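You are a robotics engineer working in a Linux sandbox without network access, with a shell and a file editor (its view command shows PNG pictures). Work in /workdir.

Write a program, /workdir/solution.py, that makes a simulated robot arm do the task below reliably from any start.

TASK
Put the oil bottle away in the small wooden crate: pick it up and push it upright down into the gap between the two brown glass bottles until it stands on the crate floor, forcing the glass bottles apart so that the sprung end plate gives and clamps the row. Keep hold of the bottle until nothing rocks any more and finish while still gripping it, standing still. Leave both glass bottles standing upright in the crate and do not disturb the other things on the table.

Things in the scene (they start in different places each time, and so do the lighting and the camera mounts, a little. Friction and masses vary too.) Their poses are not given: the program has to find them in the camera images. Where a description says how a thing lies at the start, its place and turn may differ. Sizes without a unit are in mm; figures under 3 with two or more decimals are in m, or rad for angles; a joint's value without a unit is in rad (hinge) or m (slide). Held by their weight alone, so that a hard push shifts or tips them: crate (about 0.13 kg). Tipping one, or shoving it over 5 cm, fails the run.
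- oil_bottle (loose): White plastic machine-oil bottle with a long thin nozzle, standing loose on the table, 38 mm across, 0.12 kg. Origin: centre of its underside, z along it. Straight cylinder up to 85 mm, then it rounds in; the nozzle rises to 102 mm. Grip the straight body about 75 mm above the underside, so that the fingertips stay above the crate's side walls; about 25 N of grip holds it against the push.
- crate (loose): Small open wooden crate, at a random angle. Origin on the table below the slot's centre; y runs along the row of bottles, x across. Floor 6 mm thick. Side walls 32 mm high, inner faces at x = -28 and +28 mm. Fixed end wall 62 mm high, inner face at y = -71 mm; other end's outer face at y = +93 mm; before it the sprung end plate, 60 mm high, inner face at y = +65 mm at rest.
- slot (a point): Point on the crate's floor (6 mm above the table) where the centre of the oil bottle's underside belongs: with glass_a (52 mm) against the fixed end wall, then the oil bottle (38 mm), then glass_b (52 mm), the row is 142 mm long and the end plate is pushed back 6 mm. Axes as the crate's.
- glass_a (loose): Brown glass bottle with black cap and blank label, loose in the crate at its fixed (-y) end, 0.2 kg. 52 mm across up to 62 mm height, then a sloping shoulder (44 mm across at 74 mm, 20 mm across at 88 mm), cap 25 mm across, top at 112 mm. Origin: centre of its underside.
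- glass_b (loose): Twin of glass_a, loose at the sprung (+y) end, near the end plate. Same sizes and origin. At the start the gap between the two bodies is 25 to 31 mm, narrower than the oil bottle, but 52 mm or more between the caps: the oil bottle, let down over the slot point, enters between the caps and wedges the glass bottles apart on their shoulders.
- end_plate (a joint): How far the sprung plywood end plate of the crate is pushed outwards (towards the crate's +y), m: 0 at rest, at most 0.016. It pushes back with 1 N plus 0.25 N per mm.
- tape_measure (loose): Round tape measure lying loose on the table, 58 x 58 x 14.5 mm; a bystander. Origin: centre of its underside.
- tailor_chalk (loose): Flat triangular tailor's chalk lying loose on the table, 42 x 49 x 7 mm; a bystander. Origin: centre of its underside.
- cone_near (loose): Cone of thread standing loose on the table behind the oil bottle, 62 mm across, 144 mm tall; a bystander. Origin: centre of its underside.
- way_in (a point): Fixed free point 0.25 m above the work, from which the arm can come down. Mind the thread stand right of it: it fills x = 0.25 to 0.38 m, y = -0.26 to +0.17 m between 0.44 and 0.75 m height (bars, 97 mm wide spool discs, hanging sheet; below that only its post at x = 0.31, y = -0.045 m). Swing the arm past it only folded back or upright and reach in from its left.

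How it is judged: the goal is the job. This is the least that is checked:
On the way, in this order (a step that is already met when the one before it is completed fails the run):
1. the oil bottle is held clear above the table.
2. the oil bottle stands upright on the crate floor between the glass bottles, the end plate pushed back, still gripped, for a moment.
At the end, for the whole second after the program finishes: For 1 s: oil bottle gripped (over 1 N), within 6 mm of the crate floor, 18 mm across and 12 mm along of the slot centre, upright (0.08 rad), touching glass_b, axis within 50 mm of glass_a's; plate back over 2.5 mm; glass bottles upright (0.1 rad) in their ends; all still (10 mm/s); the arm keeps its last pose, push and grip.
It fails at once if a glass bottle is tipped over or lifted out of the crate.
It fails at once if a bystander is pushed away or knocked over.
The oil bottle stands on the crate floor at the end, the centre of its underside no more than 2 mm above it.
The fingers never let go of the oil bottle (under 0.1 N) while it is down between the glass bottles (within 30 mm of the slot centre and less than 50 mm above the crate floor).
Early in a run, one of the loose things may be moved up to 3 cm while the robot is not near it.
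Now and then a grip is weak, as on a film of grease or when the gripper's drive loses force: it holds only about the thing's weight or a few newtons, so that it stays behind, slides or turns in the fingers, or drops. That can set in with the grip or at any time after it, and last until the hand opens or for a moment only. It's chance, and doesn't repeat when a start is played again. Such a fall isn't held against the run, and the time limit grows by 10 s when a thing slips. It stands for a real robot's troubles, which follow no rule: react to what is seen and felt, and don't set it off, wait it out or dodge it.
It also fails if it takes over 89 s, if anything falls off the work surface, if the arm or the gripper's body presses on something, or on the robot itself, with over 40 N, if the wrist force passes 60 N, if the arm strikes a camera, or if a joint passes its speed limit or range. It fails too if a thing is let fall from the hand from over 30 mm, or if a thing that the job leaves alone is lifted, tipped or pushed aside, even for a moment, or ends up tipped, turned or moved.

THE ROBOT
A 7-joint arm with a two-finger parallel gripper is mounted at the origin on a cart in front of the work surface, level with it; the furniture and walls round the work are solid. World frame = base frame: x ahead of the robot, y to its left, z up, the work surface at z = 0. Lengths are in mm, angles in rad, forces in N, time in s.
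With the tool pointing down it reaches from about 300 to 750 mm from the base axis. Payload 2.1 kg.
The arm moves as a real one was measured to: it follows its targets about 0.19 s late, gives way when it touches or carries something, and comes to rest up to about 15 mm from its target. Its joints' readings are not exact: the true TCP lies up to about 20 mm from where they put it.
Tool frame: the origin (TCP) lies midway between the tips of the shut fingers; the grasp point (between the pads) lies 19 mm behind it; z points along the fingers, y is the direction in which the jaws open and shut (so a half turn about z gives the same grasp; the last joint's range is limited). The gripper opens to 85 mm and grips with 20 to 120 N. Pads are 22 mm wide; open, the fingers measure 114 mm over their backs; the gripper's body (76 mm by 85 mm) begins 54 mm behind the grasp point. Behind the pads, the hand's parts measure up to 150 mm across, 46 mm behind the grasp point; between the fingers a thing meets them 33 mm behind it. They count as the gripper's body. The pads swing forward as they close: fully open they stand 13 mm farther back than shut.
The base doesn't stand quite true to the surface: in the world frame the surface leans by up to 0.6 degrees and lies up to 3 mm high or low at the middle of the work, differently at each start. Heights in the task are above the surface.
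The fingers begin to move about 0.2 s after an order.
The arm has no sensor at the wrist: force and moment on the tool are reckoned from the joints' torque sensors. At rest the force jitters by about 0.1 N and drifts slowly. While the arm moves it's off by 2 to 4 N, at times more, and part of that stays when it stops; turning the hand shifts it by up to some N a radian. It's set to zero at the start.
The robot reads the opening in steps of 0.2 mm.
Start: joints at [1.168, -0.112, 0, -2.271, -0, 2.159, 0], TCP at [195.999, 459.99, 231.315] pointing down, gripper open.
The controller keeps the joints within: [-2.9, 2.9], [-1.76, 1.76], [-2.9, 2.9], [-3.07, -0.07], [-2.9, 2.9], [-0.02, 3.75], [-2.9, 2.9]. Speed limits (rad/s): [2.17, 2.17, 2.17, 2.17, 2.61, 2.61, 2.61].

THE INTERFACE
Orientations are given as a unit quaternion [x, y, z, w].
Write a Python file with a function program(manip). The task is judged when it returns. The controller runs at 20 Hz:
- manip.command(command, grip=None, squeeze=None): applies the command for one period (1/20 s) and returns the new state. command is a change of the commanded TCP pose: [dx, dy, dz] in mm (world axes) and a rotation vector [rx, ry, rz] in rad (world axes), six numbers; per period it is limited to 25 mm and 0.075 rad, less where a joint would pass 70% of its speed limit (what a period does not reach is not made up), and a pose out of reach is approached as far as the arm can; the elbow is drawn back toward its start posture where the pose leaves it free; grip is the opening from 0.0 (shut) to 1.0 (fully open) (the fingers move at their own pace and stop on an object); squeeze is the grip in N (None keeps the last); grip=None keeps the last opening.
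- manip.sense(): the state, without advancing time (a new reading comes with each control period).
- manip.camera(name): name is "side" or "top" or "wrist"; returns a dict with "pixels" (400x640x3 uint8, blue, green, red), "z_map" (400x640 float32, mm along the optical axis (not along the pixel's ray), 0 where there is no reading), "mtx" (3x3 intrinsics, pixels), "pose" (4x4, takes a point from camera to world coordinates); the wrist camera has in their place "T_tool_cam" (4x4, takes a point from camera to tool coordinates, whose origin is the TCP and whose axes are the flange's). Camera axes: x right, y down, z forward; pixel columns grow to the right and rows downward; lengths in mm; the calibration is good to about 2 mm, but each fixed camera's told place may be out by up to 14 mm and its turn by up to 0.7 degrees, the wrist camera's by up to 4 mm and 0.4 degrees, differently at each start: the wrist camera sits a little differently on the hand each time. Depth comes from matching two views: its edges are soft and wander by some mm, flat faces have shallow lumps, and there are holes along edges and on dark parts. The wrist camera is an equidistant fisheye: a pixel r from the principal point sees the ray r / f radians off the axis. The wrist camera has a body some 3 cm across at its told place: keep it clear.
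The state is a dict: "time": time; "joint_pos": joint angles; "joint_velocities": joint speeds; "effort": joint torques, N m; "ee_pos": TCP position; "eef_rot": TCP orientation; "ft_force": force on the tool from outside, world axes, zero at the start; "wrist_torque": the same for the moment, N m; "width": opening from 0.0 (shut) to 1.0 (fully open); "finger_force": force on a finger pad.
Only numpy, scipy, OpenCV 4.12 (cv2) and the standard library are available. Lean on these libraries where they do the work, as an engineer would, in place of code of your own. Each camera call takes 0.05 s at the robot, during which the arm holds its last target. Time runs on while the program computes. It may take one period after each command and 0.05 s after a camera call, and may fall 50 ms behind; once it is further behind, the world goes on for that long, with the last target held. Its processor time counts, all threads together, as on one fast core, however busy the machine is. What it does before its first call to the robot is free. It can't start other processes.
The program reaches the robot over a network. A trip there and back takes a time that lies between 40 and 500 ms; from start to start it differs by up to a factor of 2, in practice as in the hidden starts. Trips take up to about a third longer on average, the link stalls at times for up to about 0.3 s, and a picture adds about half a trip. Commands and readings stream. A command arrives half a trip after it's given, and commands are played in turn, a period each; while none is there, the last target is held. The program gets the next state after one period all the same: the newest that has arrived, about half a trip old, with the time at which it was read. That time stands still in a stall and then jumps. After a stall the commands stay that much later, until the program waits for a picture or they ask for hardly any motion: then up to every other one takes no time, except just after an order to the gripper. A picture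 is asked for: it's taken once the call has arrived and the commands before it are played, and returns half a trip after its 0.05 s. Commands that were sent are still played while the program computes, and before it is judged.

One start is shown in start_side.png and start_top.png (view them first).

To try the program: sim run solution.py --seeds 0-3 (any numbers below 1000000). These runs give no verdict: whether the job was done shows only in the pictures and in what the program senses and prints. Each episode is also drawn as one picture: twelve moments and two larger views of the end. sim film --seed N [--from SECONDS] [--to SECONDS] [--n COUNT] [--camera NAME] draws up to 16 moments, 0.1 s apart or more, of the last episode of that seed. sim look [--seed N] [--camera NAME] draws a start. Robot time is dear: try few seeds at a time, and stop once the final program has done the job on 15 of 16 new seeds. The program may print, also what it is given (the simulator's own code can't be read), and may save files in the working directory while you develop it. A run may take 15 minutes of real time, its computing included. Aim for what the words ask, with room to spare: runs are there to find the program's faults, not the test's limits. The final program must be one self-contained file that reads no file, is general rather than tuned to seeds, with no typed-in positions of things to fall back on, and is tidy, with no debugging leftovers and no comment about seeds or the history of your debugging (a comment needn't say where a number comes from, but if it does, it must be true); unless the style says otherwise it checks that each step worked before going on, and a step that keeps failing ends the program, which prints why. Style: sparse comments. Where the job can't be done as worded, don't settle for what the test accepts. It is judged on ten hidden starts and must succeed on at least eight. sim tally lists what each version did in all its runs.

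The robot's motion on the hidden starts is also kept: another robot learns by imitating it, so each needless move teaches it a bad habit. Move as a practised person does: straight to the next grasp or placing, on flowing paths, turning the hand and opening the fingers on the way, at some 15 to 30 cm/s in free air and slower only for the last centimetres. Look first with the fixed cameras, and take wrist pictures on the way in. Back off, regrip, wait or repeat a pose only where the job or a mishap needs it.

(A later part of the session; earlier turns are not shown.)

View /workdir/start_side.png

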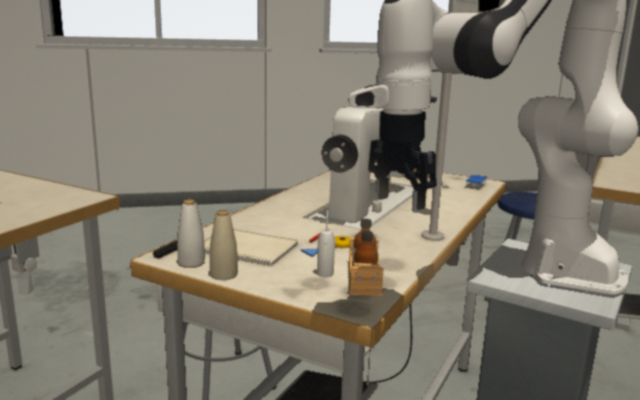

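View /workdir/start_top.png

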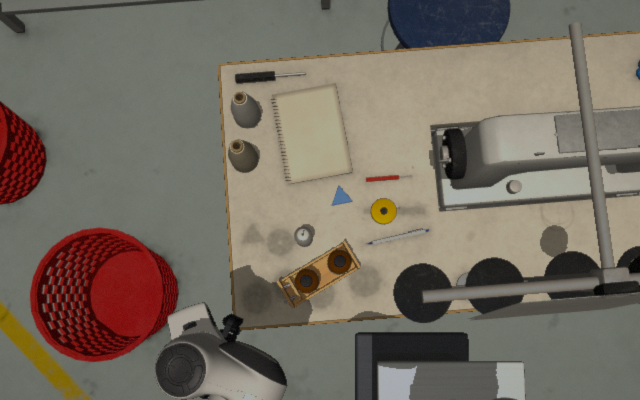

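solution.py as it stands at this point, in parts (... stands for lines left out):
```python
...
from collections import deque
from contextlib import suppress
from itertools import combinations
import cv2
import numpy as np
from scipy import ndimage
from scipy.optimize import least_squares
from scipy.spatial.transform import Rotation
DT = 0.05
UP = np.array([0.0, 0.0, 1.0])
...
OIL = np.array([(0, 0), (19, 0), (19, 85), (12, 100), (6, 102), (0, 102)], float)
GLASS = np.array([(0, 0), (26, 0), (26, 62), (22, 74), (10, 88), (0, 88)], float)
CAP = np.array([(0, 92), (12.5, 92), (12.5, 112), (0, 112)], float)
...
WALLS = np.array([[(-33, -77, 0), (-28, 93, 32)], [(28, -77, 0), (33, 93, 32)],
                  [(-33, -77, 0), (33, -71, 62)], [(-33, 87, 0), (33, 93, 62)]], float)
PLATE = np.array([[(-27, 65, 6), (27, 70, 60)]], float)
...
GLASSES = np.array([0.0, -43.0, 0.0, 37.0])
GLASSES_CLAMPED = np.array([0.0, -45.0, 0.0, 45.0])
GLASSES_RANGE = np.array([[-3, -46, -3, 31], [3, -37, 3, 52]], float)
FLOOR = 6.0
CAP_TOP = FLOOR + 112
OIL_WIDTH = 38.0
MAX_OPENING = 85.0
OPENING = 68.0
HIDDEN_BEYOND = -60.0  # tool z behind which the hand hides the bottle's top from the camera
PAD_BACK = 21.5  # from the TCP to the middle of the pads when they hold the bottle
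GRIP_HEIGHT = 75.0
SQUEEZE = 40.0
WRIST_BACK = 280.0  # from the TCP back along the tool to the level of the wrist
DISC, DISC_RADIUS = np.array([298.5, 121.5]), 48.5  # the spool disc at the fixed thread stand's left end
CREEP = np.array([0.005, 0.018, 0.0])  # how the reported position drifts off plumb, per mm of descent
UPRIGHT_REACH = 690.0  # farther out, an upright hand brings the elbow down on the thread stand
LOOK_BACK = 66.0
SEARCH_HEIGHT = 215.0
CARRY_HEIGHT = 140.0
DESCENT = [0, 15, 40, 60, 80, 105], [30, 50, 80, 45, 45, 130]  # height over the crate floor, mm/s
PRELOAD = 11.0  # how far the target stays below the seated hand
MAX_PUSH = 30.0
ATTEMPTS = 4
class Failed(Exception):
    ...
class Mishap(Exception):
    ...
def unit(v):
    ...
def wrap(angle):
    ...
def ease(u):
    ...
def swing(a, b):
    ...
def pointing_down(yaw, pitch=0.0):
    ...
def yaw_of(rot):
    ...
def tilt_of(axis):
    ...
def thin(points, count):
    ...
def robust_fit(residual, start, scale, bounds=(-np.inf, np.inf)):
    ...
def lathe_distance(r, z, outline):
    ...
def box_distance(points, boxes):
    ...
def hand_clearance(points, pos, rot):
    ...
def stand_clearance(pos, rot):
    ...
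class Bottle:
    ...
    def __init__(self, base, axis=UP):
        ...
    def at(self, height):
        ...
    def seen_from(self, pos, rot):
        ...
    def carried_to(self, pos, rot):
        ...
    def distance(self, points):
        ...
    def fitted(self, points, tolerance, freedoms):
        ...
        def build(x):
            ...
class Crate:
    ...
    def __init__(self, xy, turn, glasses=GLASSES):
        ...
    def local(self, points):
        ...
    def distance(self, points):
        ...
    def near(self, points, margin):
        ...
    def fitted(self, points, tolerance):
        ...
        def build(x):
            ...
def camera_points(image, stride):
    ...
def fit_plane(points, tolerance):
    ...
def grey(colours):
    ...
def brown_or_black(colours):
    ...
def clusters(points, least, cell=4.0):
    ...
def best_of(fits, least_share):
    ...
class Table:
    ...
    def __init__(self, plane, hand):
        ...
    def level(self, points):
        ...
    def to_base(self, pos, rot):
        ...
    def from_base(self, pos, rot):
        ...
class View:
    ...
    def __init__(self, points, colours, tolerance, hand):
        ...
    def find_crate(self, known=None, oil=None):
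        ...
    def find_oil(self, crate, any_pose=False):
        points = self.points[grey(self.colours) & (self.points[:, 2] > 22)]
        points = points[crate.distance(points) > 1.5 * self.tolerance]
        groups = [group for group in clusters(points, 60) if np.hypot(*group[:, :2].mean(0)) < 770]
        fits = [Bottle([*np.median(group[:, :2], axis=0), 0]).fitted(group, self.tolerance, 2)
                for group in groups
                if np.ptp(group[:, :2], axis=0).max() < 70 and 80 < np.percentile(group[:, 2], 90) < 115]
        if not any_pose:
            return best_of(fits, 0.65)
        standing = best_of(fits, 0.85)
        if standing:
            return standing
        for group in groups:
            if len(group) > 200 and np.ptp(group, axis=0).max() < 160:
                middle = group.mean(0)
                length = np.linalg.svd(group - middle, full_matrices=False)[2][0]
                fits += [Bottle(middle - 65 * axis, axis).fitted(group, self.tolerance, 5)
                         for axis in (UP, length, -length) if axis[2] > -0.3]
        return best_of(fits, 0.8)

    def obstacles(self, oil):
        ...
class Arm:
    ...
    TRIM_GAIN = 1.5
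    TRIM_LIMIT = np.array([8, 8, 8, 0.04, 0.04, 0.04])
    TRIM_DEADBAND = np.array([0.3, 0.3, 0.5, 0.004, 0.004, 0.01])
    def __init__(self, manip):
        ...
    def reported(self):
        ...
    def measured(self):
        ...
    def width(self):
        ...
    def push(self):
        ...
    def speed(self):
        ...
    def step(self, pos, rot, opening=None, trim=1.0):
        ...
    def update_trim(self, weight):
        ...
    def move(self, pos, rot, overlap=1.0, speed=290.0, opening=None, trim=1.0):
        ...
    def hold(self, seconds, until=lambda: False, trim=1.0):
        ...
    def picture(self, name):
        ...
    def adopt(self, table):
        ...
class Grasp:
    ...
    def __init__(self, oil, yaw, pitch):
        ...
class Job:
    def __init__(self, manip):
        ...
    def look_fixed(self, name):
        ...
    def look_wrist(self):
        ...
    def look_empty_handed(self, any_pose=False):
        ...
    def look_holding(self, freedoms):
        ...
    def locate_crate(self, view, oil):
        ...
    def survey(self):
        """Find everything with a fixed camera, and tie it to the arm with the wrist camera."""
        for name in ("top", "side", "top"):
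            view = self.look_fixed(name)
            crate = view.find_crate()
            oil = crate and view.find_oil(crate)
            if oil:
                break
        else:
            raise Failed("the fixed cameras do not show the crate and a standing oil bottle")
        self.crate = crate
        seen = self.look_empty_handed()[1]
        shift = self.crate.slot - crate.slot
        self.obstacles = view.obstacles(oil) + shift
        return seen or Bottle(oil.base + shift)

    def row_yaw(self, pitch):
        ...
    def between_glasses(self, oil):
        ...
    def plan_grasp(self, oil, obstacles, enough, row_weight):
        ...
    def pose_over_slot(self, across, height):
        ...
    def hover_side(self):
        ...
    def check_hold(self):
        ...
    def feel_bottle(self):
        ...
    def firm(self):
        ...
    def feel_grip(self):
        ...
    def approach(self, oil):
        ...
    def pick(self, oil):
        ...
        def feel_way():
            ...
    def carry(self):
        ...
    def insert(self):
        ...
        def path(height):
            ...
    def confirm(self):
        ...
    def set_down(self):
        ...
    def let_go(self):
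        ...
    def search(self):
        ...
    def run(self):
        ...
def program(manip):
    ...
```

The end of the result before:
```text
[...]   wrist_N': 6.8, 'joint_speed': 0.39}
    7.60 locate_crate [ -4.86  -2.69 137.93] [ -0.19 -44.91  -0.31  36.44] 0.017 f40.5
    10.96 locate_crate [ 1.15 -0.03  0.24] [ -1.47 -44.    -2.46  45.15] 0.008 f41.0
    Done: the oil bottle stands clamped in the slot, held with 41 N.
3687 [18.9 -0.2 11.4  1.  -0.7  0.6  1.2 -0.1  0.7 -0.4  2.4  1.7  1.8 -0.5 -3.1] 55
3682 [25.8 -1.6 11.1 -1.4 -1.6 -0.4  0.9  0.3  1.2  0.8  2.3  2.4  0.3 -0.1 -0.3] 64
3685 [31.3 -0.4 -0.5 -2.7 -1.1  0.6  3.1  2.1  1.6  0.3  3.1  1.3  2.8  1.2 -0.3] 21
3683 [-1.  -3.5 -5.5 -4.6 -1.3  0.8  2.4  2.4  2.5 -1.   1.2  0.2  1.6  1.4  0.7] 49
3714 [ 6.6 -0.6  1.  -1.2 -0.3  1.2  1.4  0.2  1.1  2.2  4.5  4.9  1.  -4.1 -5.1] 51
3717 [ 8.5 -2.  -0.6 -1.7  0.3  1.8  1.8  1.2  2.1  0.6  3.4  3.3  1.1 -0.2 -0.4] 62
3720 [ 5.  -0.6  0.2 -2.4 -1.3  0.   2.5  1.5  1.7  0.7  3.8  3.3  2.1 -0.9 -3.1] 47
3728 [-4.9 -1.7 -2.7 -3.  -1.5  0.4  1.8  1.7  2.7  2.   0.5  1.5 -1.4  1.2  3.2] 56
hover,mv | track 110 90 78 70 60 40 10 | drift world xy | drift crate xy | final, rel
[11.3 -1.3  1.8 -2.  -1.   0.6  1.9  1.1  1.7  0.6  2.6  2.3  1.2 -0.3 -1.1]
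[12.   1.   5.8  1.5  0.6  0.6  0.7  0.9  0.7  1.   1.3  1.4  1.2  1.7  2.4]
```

```bash
cd /workdir; python3 - <<'E'
s=open('solution.py').read()
def rep(a,b):
    global s
    assert s.count(a)==1,a
    s=s.replace(a,b)
rep('''        return seen or Bottle(oil.base + shift)
''','''        oil = Bottle(oil.base + shift)
        return seen if seen and np.linalg.norm(seen.base - oil.base) < 50 else oil
''')
a=s.index("        groups = [group for group in clusters(points, 60)");b=s.index("        for group in groups:\n            if len(group) > 200")
s=s[:a]+'''        groups = clusters(points, 60)

        def standing(groups):
            return [Bottle([*np.median(group[:, :2], axis=0), 0]).fitted(group, self.tolerance, 2)
                    for group in groups
                    if np.hypot(*group[:, :2].mean(0)) < 770 and np.ptp(group[:, :2], axis=0).max() < 70
                    and 80 < np.percentile(group[:, 2], 90) < 115]

        fits = standing(groups)
        if not any_pose:
            # Close to a cone, only its upper part may stand apart.
            return best_of(fits, 0.65) or best_of(standing(clusters(points[points[:, 2] > 75], 60)), 0.85)
        if best_of(fits, 0.85):
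            return best_of(fits, 0.85)
'''+s[b:]
open('solution.py','w').write(s)
E
awk 'length>115{print FILENAME": "FNR}' solution.py; sed -n '1,50p;/^# -* the job/,$p' solution.py; sim run solution.py --seeds 100-115 | grep -v drawn | grep -v printed | sed 's/.*wrist_N/  wrist_N/'
```

```text
"""Pick up the oil bottle and wedge it between the two glass bottles in the crate.

Lengths in mm. Plans are made in a table frame (z = 0 on the surface) that each wrist picture renews.
"""
from collections import deque
from contextlib import suppress
from itertools import combinations

import cv2
import numpy as np
from scipy import ndimage
from scipy.optimize import least_squares
from scipy.spatial.transform import Rotation

DT = 0.05
UP = np.array([0.0, 0.0, 1.0])

# Convex outlines as (radius, height).
OIL = np.array([(0, 0), (19, 0), (19, 85), (12, 100), (6, 102), (0, 102)], float)
GLASS = np.array([(0, 0), (26, 0), (26, 62), (22, 74), (10, 88), (0, 88)], float)
CAP = np.array([(0, 92), (12.5, 92), (12.5, 112), (0, 112)], float)
# Boxes in the crate's frame as (low corner, high corner).
WALLS = np.array([[(-33, -77, 0), (-28, 93, 32)], [(28, -77, 0), (33, 93, 32)],
                  [(-33, -77, 0), (33, -71, 62)], [(-33, 87, 0), (33, 93, 62)]], float)
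PLATE = np.array([[(-27, 65, 6), (27, 70, 60)]], float)
# x, y of both glass bottles in the crate's frame: at the start, when clamped, and their range.
GLASSES = np.array([0.0, -43.0, 0.0, 37.0])
GLASSES_CLAMPED = np.array([0.0, -45.0, 0.0, 45.0])
GLASSES_RANGE = np.array([[-3, -46, -3, 31], [3, -37, 3, 52]], float)
FLOOR = 6.0
CAP_TOP = FLOOR + 112
OIL_WIDTH = 38.0

MAX_OPENING = 85.0
OPENING = 68.0
HIDDEN_BEYOND = -60.0  # tool z behind which the hand hides the bottle's top from the camera
PAD_BACK = 21.5  # from the TCP to the middle of the pads when they hold the bottle
GRIP_HEIGHT = 75.0
SQUEEZE = 40.0
WRIST_BACK = 280.0  # from the TCP back along the tool to the level of the wrist
DISC, DISC_RADIUS = np.array([298.5, 121.5]), 48.5  # the spool disc at the fixed thread stand's left end
CREEP = np.array([0.005, 0.018, 0.0])  # how the reported position drifts off plumb, per mm of descent
UPRIGHT_REACH = 690.0  # farther out, an upright hand brings the elbow down on the thread stand
LOOK_BACK = 66.0
SEARCH_HEIGHT = 215.0
CARRY_HEIGHT = 140.0
DESCENT = [0, 15, 40, 60, 80, 105], [30, 50, 80, 45, 45, 130]  # height over the crate floor, mm/s
PRELOAD = 11.0  # how far the target stays below the seated hand
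MAX_PUSH = 30.0
ATTEMPTS = 4
# ---------------------------------------------------------------- the job

class Grasp:
    """Hand pose with the pads on the bottle's straight body."""

    def __init__(self, oil, yaw, pitch):
        self.oil, self.pitch = oil, pitch
        self.rot = swing(UP, oil.axis) * pointing_down(yaw, pitch)
        self.pos = oil.at(GRIP_HEIGHT) + self.rot.apply([0, 0, PAD_BACK])
        self.above = self.pos + LOOK_BACK * oil.axis


class Job:
    def __init__(self, manip):
        self.arm = Arm(manip)
        self.crate = None
        self.obstacles = None
        self.held = None  # the bottle in the tool frame
        self.grasp = None
        self.in_slot = False

    def look_fixed(self, name):
        image, pos, _ = self.arm.picture(name)
        points, colours = camera_points(image, 1)
        return View(points @ image["pose"][:3, :3].T + image["pose"][:3, 3], colours, 5.0, pos * [1, 1, 0])

    def look_wrist(self):
        """The scene, the bottle-coloured points between the fingers, and the hand's pose."""
        arm = self.arm
        arm.hold(1.0, lambda: arm.speed() < 40, trim=0.0)
        image, pos, rot = arm.picture("wrist")
        points, colours = camera_points(image, 2)
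        points = points @ image["T_tool_cam"][:3, :3].T + image["T_tool_cam"][:3, 3]
        x, y, z = np.abs(points[:, 0]), np.abs(points[:, 1]), points[:, 2]
        fingers = (x < 26) & (y < 85) & (z < 5)
        scene = ~fingers & (z > -51)
        gripped = np.where(fingers, y < OIL_WIDTH / 2 - 1, (x < 50) & (y < 26)) & (z > -51) & (z < 45)
        view = View(rot.apply(points[scene]) + pos, colours[scene], 2.5, pos)
        arm.adopt(view.table)
        return view, points[gripped & grey(colours)], view.table.from_base(pos, rot)

    def look_empty_handed(self, any_pose=False):
        view = self.look_wrist()[0]
        self.crate = view.find_crate(self.crate) or self.crate
        return view, view.find_oil(self.crate, any_pose)

    def look_holding(self, freedoms):
        """Measure the bottle in the hand; returns the scene and the bottle in the table frame."""
        view, points, hand = self.look_wrist()
        points = points[np.hypot(*(points - self.held.at(GRIP_HEIGHT))[:, :2].T) < 30]
        fits = []
        for slide in (0, 15, 30, -15) if len(points) > 150 else ():
            fits.append(Bottle(self.held.at(-slide), self.held.axis).fitted(points, 2.5, freedoms))
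            if fits[-1][1] > 0.9:
                break
        held = best_of(fits, 0.7)
        if self.in_slot and self.held.at(OIL[-1, 1])[2] < HIDDEN_BEYOND:
            held = self.held
        if held is None or tilt_of(-held.axis) > 0.5:
            raise Mishap("the bottle is not seen upright in the hand")
        self.held = held
        return view, held.carried_to(*hand)

    def locate_crate(self, view, oil):
        """Renew the crate's pose; returns where the bottle's underside is from the slot."""
        crate = view.find_crate(self.crate, oil)
        if crate is None:
            raise Failed("the crate with its glass bottles is not under the hand")
        self.crate = crate
        return crate.local(oil.base) - FLOOR * UP

    def survey(self):
        """Find everything with a fixed camera, and tie it to the arm with the wrist camera."""
        for name in ("top", "side", "top"):
            view = self.look_fixed(name)
            crate = view.find_crate()
            oil = crate and view.find_oil(crate)
            if oil:
                break
        else:
            raise Failed("the fixed cameras do not show the crate and a standing oil bottle")
        self.crate = crate
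        seen = self.look_empty_handed()[1]
        shift = self.crate.slot - crate.slot
        self.obstacles = view.obstacles(oil) + shift
        oil = Bottle(oil.base + shift)
        return seen if seen and np.linalg.norm(seen.base - oil.base) < 50 else oil

    def row_yaw(self, pitch):
        """Hand yaw with the jaws across the crate: the nearer one, unless that leans at the thread stand."""
        azimuth = np.arctan2(self.crate.slot[1], self.crate.slot[0])
        yaws = azimuth + wrap(self.crate.turn + np.array([1, -1]) * np.pi / 2 - azimuth)
        cost = np.abs(wrap(yaws - yaw_of(self.arm.rot)))
        upright, *leaning = (stand_clearance(self.crate.slot, pointing_down(*angles))
                             for angles in ((0, 0), (yaws[0], pitch), (yaws[1], pitch)))
        cost += 4 * (np.array(leaning) < min(upright - 3, 12)) + 8 * (np.abs(yaws - azimuth) > 2.6)
        return yaws[cost.argmin()]

    def between_glasses(self, oil):
        return np.hypot(*self.crate.local(oil.base)[:2]) < 22 and oil.base[2] < CAP_TOP - 20

    def plan_grasp(self, oil, obstacles, enough, row_weight):
        """The grasp with the least turning, now and towards the crate, that clears the neighbours."""
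        if self.between_glasses(oil):
            return Grasp(oil, self.row_yaw(0.0), 0.0)
        azimuth, now = np.arctan2(oil.base[1], oil.base[0]), yaw_of(self.arm.rot)
        beyond = max(0.0, np.hypot(*oil.base[:2]) - UPRIGHT_REACH)
        options = []
        for yaw in np.r_[now, self.row_yaw(0.0), azimuth + np.linspace(-2.4, 2.4, 33)]:
            pitch = -beyond / (WRIST_BACK * np.cos(yaw - azimuth))
            if abs(pitch) < 0.27:
                later = abs(wrap(yaw - self.row_yaw(pitch)))
                options.append((abs(wrap(yaw - now)) + row_weight * later + 6 * abs(pitch), yaw, pitch))
        tight = []
        for cost, yaw, pitch in sorted(options):
            grasp = Grasp(oil, yaw, pitch)
            gap = hand_clearance(obstacles, grasp.pos, grasp.rot)
            if gap >= enough:
                return grasp
            if gap > -2:
                tight.append((gap - 4 * cost, grasp))
        if not tight:
            raise Failed("there is no room for the hand at the oil bottle")
        return max(tight, key=lambda option: option[0])[1]

    def pose_over_slot(self, across, height):
        """Hand pose that holds the bottle upright, with its underside at that height over the table."""
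        rot = pointing_down(self.row_yaw(self.grasp.pitch)) * swing(self.held.axis, -UP)
        return self.crate.slot + self.crate.axes @ [across, 0, height] - rot.apply(self.held.base), rot

    def hover_side(self):
        """How far beside the row to hover, where the wrist would touch the thread stand right over it."""
        sides = np.arange(0.0, 26.0, 5.0)
        gaps = np.array([stand_clearance(*self.pose_over_slot(side, CARRY_HEIGHT)) for side in sides])
        return sides[np.argmax(np.minimum(gaps, 10) - 0.3 * sides)]

    def check_hold(self):
        planned = self.grasp.oil.seen_from(self.grasp.pos, self.grasp.rot)
        if self.held.base[2] - planned.base[2] > 13 or np.linalg.norm(self.held.axis - planned.axis) > 0.12:
            raise Mishap("the bottle sits badly in the fingers")

    def feel_bottle(self):
        if self.arm.width() < OIL_WIDTH - 5:
            raise Mishap("the bottle has left the fingers")

    def firm(self):
        return self.arm.state["finger_force"] > 0.5 * SQUEEZE

    def feel_grip(self):
        """Past halfway, the slot is the nearest support for a weakly held bottle, so it goes on."""
        self.feel_bottle()
        back, on = (np.hypot(*(p - self.arm.pos)[:2]) for p in (self.grasp.oil.base, self.crate.slot))
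        if back < on and not self.firm():
            raise Mishap("the grip is weak")

    def approach(self, oil):
        """The last look is taken with the fingertips just over the bottle, as it may be moved till then."""
        arm = self.arm
        grasp = self.plan_grasp(oil, self.obstacles, 18.0, 1.2)
        for _ in range(ATTEMPTS):
            arm.move(grasp.above, grasp.rot, overlap=0.75 if grasp.above[2] < arm.pos[2] else 0.2, opening=OPENING)
            view, oil = self.look_empty_handed(any_pose=abs(oil.base[2]) > 1 or tilt_of(oil.axis) > 0.02)
            if oil is None:
                raise Mishap("the oil bottle is not under the hand")
            grasp = self.plan_grasp(oil, np.r_[self.obstacles, view.obstacles(oil)], 7.0, 0.3)
            if (grasp.rot * arm.rot.inv()).magnitude() < 0.35 and np.linalg.norm(grasp.above - arm.pos) < 50:
                return grasp
            arm.move(arm.pos + 40 * UP, arm.rot)
        raise Failed("the hand does not line up with the oil bottle")

    def pick(self, oil):
        arm = self.arm
        self.grasp = grasp = self.approach(oil)
        rest = arm.push()

        def feel_way():
            if arm.push() - rest > 15:
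                raise Mishap("the hand has run into something")

        arm.watch = feel_way
        arm.move(grasp.pos, grasp.rot, overlap=0.4, speed=160.0)
        arm.watch = None
        arm.step(grasp.pos, grasp.rot, opening=0.0)
        if not arm.hold(2.0, lambda: arm.width() < OIL_WIDTH + 4):
            raise Mishap("the fingers have not closed on the bottle")
        arm.hold(0.4, self.firm)
        self.held = grasp.oil.seen_from(*arm.measured())
        self.feel_grip()
        self.check_hold()
        arm.watch = self.feel_grip

    def carry(self):
        arm = self.arm
        for attempt in range(ATTEMPTS):
            side = self.hover_side()
            arm.move(*self.pose_over_slot(side, CARRY_HEIGHT), overlap=0.45)
            if attempt:
                arm.hold(0.3)
            view, oil = self.look_holding(5)
            offset = self.locate_crate(view, oil) - [side, 0, 0]
            self.check_hold()
            if np.hypot(*offset[:2]) < 14 and tilt_of(oil.axis) < 0.06:
                return
        raise Failed("the bottle does not line up with the slot")

    def insert(self):
        """Down between the caps, through the shoulders, and on until the floor stops the hand."""
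        arm, crate = self.arm, self.crate
        arm.watch, self.in_slot = self.feel_bottle, True
        across, along = crate.glasses.mean(0)
        seat, rot = self.pose_over_slot(across, FLOOR)
        start, start_rot, rest = arm.pos, arm.rot, arm.push()
        side, top = self.hover_side(), start[2] - seat[2]

        def path(height):
            # In line by the shoulders, midway between them, and on to the slot as they give way.
            aside = np.interp(height, [80, 108], [0, side]), np.interp(height, [58, 78], [0, along]), height
            return seat + crate.axes @ aside + CREEP * (top - max(height, 0))

        turn = (rot * start_rot.inv()).as_rotvec()
        aligning = max(0.4, np.linalg.norm(path(top) - start) / 25, np.linalg.norm(turn) / 0.2)
        height, speed = top, 0.0
        for t in np.arange(DT, 10.0, DT):
            reached = arm.measured()[0][2] - seat[2]
            lowest = min(reached, 0) - PRELOAD
            if height < lowest + 1 and arm.speed() < 4:
                if reached < -3:  # the bottle has slid up the pads
                    self.held = Bottle(self.held.at(-reached), self.held.axis)
                return
            if arm.push() - rest > MAX_PUSH:
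                raise Failed("the bottle jams on the way down")
            a = ease(t / aligning)
            acceleration = 300 if a > 0.9 else 300 * (0.4 / aligning) ** 2
            speed = min(speed + acceleration * DT, np.interp(height, *DESCENT))
            height = min(height, max(height - speed * DT, lowest))
            pos = path(height) + (1 - a) * (start - path(top))
            trim = np.array([1, 1, height > 90, 1, 1, 1]) * (reached > 5)
            arm.step(pos, Rotation.from_rotvec(a * turn) * start_rot, trim=trim)
        raise Failed("the hand does not come to rest on the way down")

    def confirm(self):
        """Check the seat in a picture, and press or shift the bottle home if it is not there yet."""
        arm = self.arm
        self.crate = Crate(self.crate.slot, self.crate.turn, GLASSES_CLAMPED)
        for tries_left in (2, 1, 0):
            view, oil = self.look_holding(3)
            x, y, z = self.locate_crate(view, oil)
            if z < 1.5 and abs(x) < 7 and -5 < y < 3.5 and tilt_of(oil.axis) < 0.06:
                return
            if tries_left:
                goal = arm.pos - self.crate.axes @ [x, y, 7.0 * (z >= 1.5)]
                arm.move(goal, swing(oil.axis, UP) * arm.rot, speed=30.0, trim=0.0)
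                arm.hold(0.6, trim=0.0)
        raise Failed("the bottle does not seat in the slot")

    def set_down(self):
        """Stand the bottle back where it came from, allowing for how it has slid."""
        arm, spot, rot = self.arm, self.grasp.oil.base, self.grasp.rot
        arm.watch = self.feel_bottle
        lifted = arm.pos[2] - self.grasp.pos[2]
        if lifted < 3:
            return
        arm.move(spot + UP * min(lifted, 35) - rot.apply(self.held.base), rot, overlap=0.3, speed=220.0)
        arm.hold(0.3)
        with suppress(Mishap):
            self.look_holding(5)
        arm.move(spot - UP - rot.apply(self.held.base), rot, overlap=0.3, speed=100.0)
        arm.hold(0.3)

    def let_go(self):
        """Open the hand; returns the bottle if it was stood on the table first."""
        arm, oil = self.arm, None
        if self.held and not self.between_glasses(self.grasp.oil):
            with suppress(Mishap):
                self.feel_bottle()
                self.set_down()
                oil = self.grasp.oil
        arm.watch = self.held = None
        arm.step(arm.pos, arm.rot, opening=OPENING)
        if not arm.hold(2.0, lambda: arm.width() > OPENING - 12):
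            raise Failed("the fingers do not open")
        return oil

    def search(self):
        arm = self.arm
        arm.move(np.r_[arm.pos[:2], max(arm.pos[2], SEARCH_HEIGHT)], arm.rot)
        arm.hold(0.3)
        view, oil = self.look_empty_handed(any_pose=True)
        if oil is None:
            return self.survey()
        if tilt_of(oil.axis) > 0.45:
            raise Failed("the oil bottle has fallen over")
        self.obstacles = np.r_[self.obstacles, view.obstacles(oil)]
        return oil

    def run(self):
        oil = self.survey()
        for _ in range(ATTEMPTS):
            try:
                self.pick(oil)
                if not self.between_glasses(self.grasp.oil):
                    self.carry()
                self.insert()
                self.confirm()
                return
            except Mishap as why:
                if self.in_slot and self.arm.width() > OIL_WIDTH - 5:
                    raise Failed(f"{why}, and it must not be let go in the slot") from why
                print(f"Mishap: {why}.")
                self.in_slot = False
                oil = self.let_go() or self.search()
        raise Failed("the bottle cannot be held")


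def program(manip):
    job = Job(manip)
    try:
        job.run()
        print(f"Done: the oil bottle stands clamped in the slot, held with {job.arm.state['finger_force']:.0f} N.")
    except Failed as why:
        print(f"Stopped: {why}.")
seed 100: ran (11.01 s, 0.12 s of it while the program computed)
  wrist_N': 7.97, 'joint_speed': 0.54}
    Done: the oil bottle stands clamped in the slot, held with 41 N.
seed 101: ran (11.97 s, 0.08 s of it while the program computed)
  wrist_N': 6.53, 'joint_speed': 0.61}
    Done: the oil bottle stands clamped in the slot, held with 41 N.
seed 102: ran (12.96 s, 0.23 s of it while the program computed)
  wrist_N': 7.25, 'joint_speed': 0.54}
    Done: the oil bottle stands clamped in the slot, held with 41 N.
seed 103: ran (12.37 s, 0.17 s of it while the program computed)
  wrist_N': 7.49, 'joint_speed': 0.62}
    Done: the oil bottle stands clamped in the slot, held with 41 N.
seed 104: ran (12.11 s, 0.16 s of it while the program computed)
  wrist_N': 3.51, 'joint_speed': 0.46}
    Done: the oil bottle stands clamped in the slot, held with 41 N.
seed 105: ran (14.22 s, 0.19 s of it while the program computed)
  wrist_N': 6.31, 'joint_speed': 0.52}
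    Done: the oil bottle stands clamped in the slot, held with 45 N.
seed 106: ran (18.58 s, 0.26 s of it while the program computed)
  wrist_N': 7.52, 'joint_speed': 0.55}
    Mishap: the grip is weak.
    Done: the oil bottle stands clamped in the slot, held with 41 N.
seed 107: ran (11.22 s, 0.12 s of it while the program computed)
  wrist_N': 7.04, 'joint_speed': 0.44}
    Done: the oil bottle stands clamped in the slot, held with 41 N.
seed 108: ran (11.62 s, 0.23 s of it while the program computed)
  wrist_N': 8.15, 'joint_speed': 0.39}
    Done: the oil bottle stands clamped in the slot, held with 41 N.
seed 109: ran (10.65 s, 0.15 s of it while the program computed)
  wrist_N': 8.47, 'joint_speed': 0.59}
    Done: the oil bottle stands clamped in the slot, held with 41 N.
seed 110: ran (11.12 s, 0.17 s of it while the program computed)
  wrist_N': 9.04, 'joint_speed': 0.43}
    Done: the oil bottle stands clamped in the slot, held with 41 N.
seed 111: ran (11.75 s, 0.18 s of it while the program computed)
  wrist_N': 5.61, 'joint_speed': 0.61}
    Done: the oil bottle stands clamped in the slot, held with 41 N.
seed 112: ran (12.38 s, 0.13 s of it while the program computed)
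  wrist_N': 7.74, 'joint_speed': 0.45}
    Done: the oil bottle stands clamped in the slot, held with 41 N.
seed 113: ran (10.98 s, 0.12 s of it while the program computed)
  wrist_N': 10.2, 'joint_speed': 0.61}
    Done: the oil bottle stands clamped in the slot, held with 44 N.
seed 114: ran (13.01 s, 0.17 s of it while the program computed)
  wrist_N': 6.28, 'joint_speed': 0.41}
    Done: the oil bottle stands clamped in the slot, held with 41 N.
seed 115: ran (11.26 s, 0.07 s of it while the program computed)
  wrist_N': 7.18, 'joint_speed': 0.5}
    Done: the oil bottle stands clamped in the slot, held with 41 N.
16 run
```

```bash
cd /workdir; python3 - <<'E'
import cv2,glob,numpy as np,os
t=[]
for s in range(100,116):
    f=max(glob.glob(f'pics/film_*_{s}.png'),key=os.path.getmtime);i=cv2.imread(f)
    a=cv2.resize(i[790:1030,180:420],(240,240));b=cv2.resize(i[450+60:450+200,900+30:900+230],(343,240))
    x=np.hstack([a,b]);cv2.putText(x,str(s),(4,18),0,.6,(0,255,255),2);t.append(x)
    if s in(105,106): print(f)
cv2.imwrite('v.png',np.vstack([np.hstack(t[k:k+4]) for k in range(0,16,4)]))
cv2.imwrite('v2.png',np.hstack([cv2.imread(max(glob.glob(f'pics/film_*_{s}.png'),key=os.path.getmtime))[:675] for s in (105,106)]))
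E
sim tally | tail -8
```

View /workdir/v.png

View /workdir/v2.png

```text
pics/film_127_105.png
pics/film_127_106.png
version 9, f4.py: 3 runs, on seeds 33; peak wrist force 29 N, highest fall 0 mm, largest shift of a thing to be left alone 0 mm
version 10, f5.py: 1 runs, on seeds 32; peak wrist force 3 N, highest fall 11 mm, largest shift of a thing to be left alone 0 mm
version 11, f5.py: 1 runs, on seeds 32; peak wrist force 5 N, highest fall 0 mm, largest shift of a thing to be left alone 0 mm
version 12, dev.py: 16 runs, on seeds 40-55; peak wrist force 9 N, highest fall 1 mm, largest shift of a thing to be left alone 0 mm
version 13, dev.py: 24 runs, on seeds 2,4,8,15,22,43,50,53,60-71; peak wrist force 10 N, highest fall 0 mm, largest shift of a thing to be left alone 0 mm
version 14, far.py: 5 runs, on seeds 2,50,53; peak wrist force 9 N, highest fall 0 mm, largest shift of a thing to be left alone 0 mm
version 15, f2.py: 3 runs, on seeds 31,34; peak wrist force 6 N, highest fall 0 mm, largest shift of a thing to be left alone 0 mm
version 16, solution.py as it stands: 16 runs, on seeds 100-115; peak wrist force 10 N, highest fall 0 mm, largest shift of a thing to be left alone 0 mm
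```

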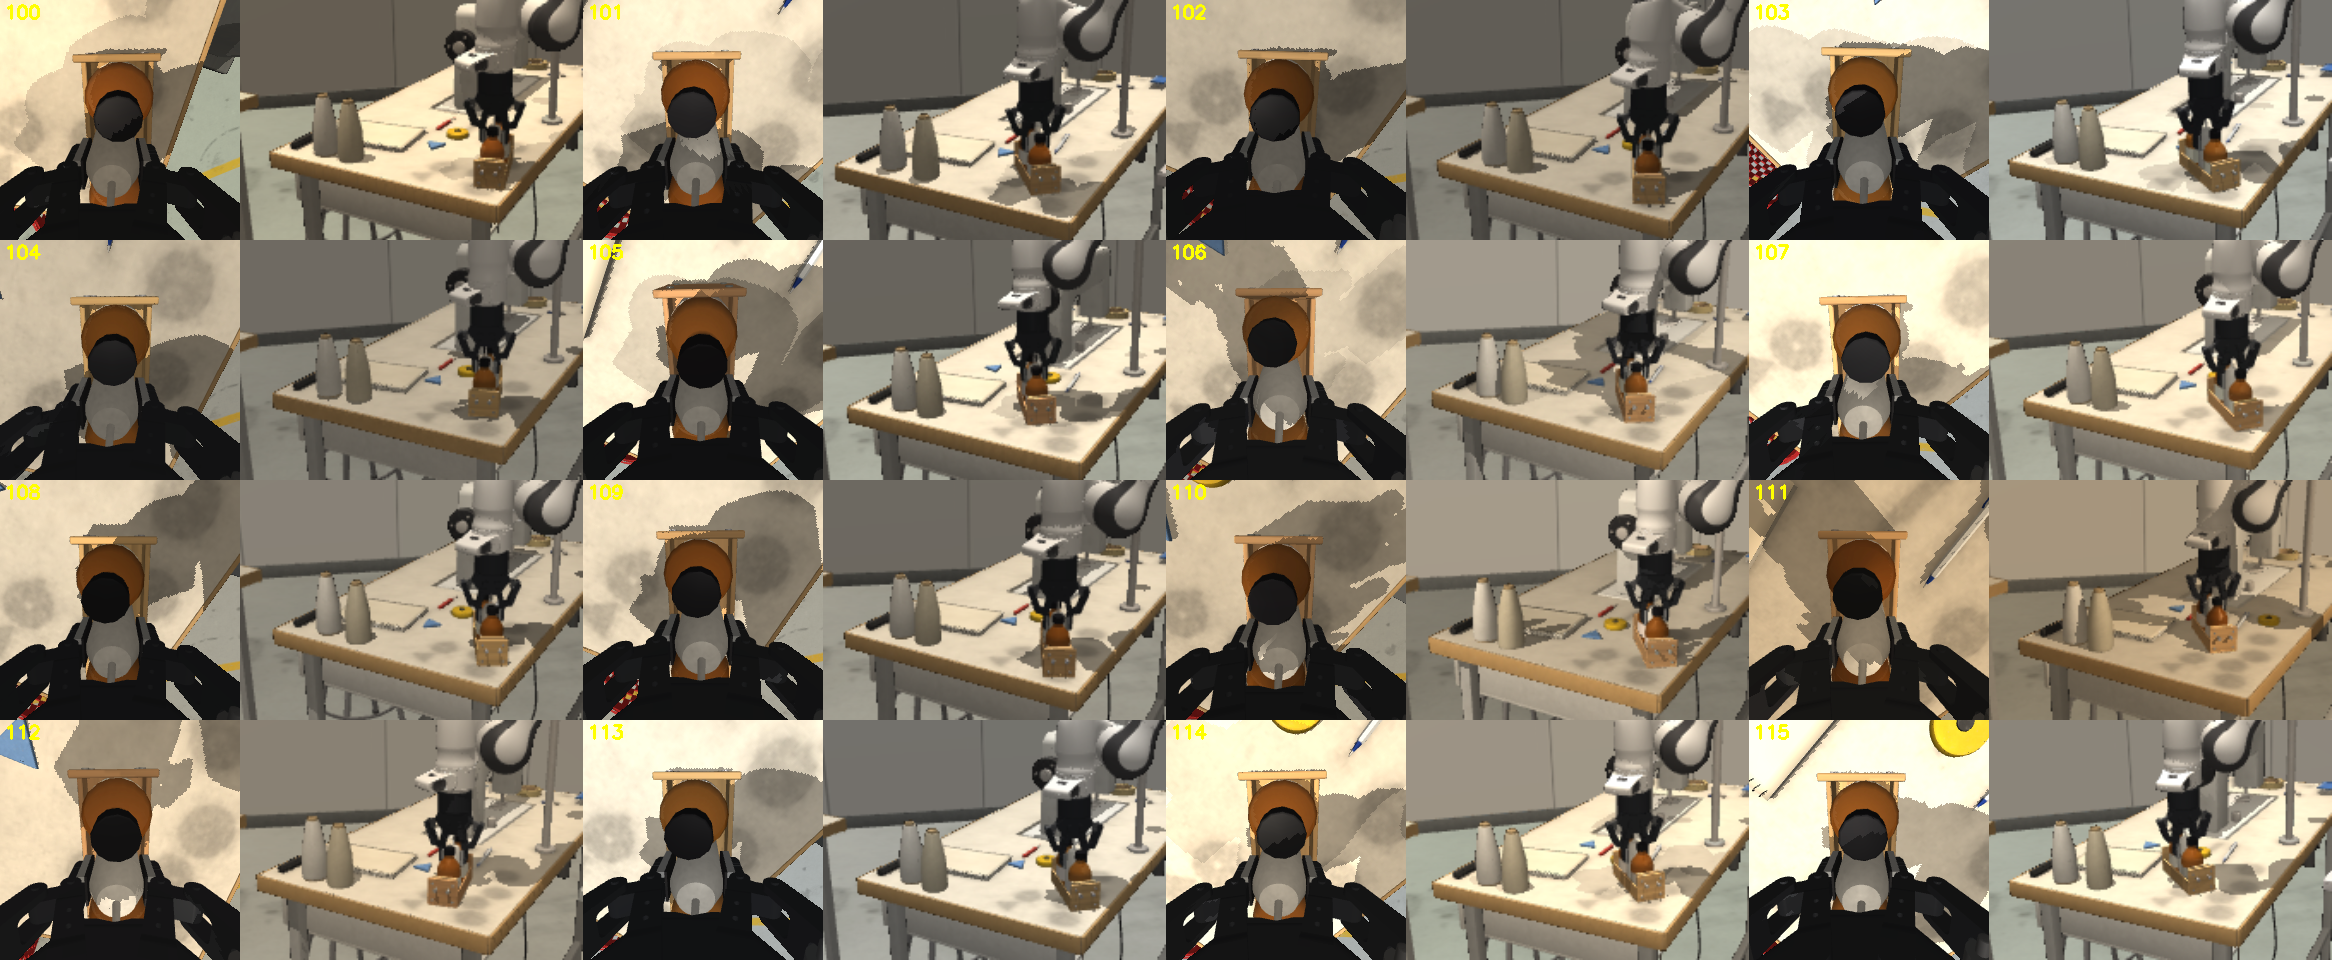

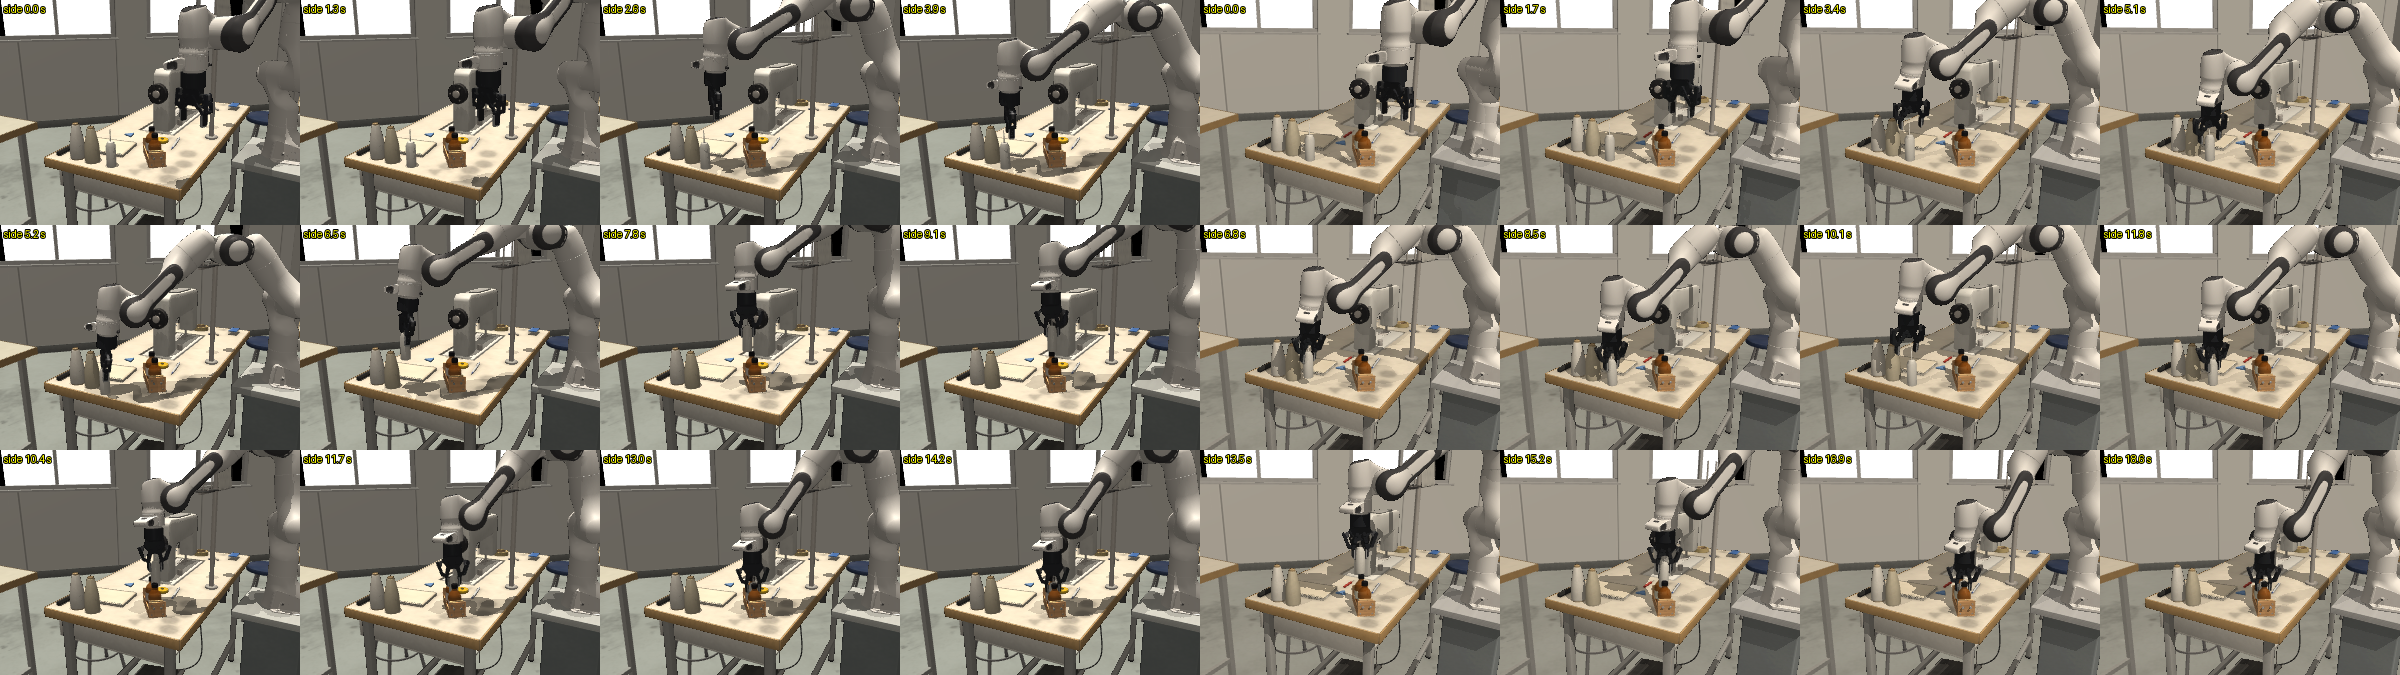

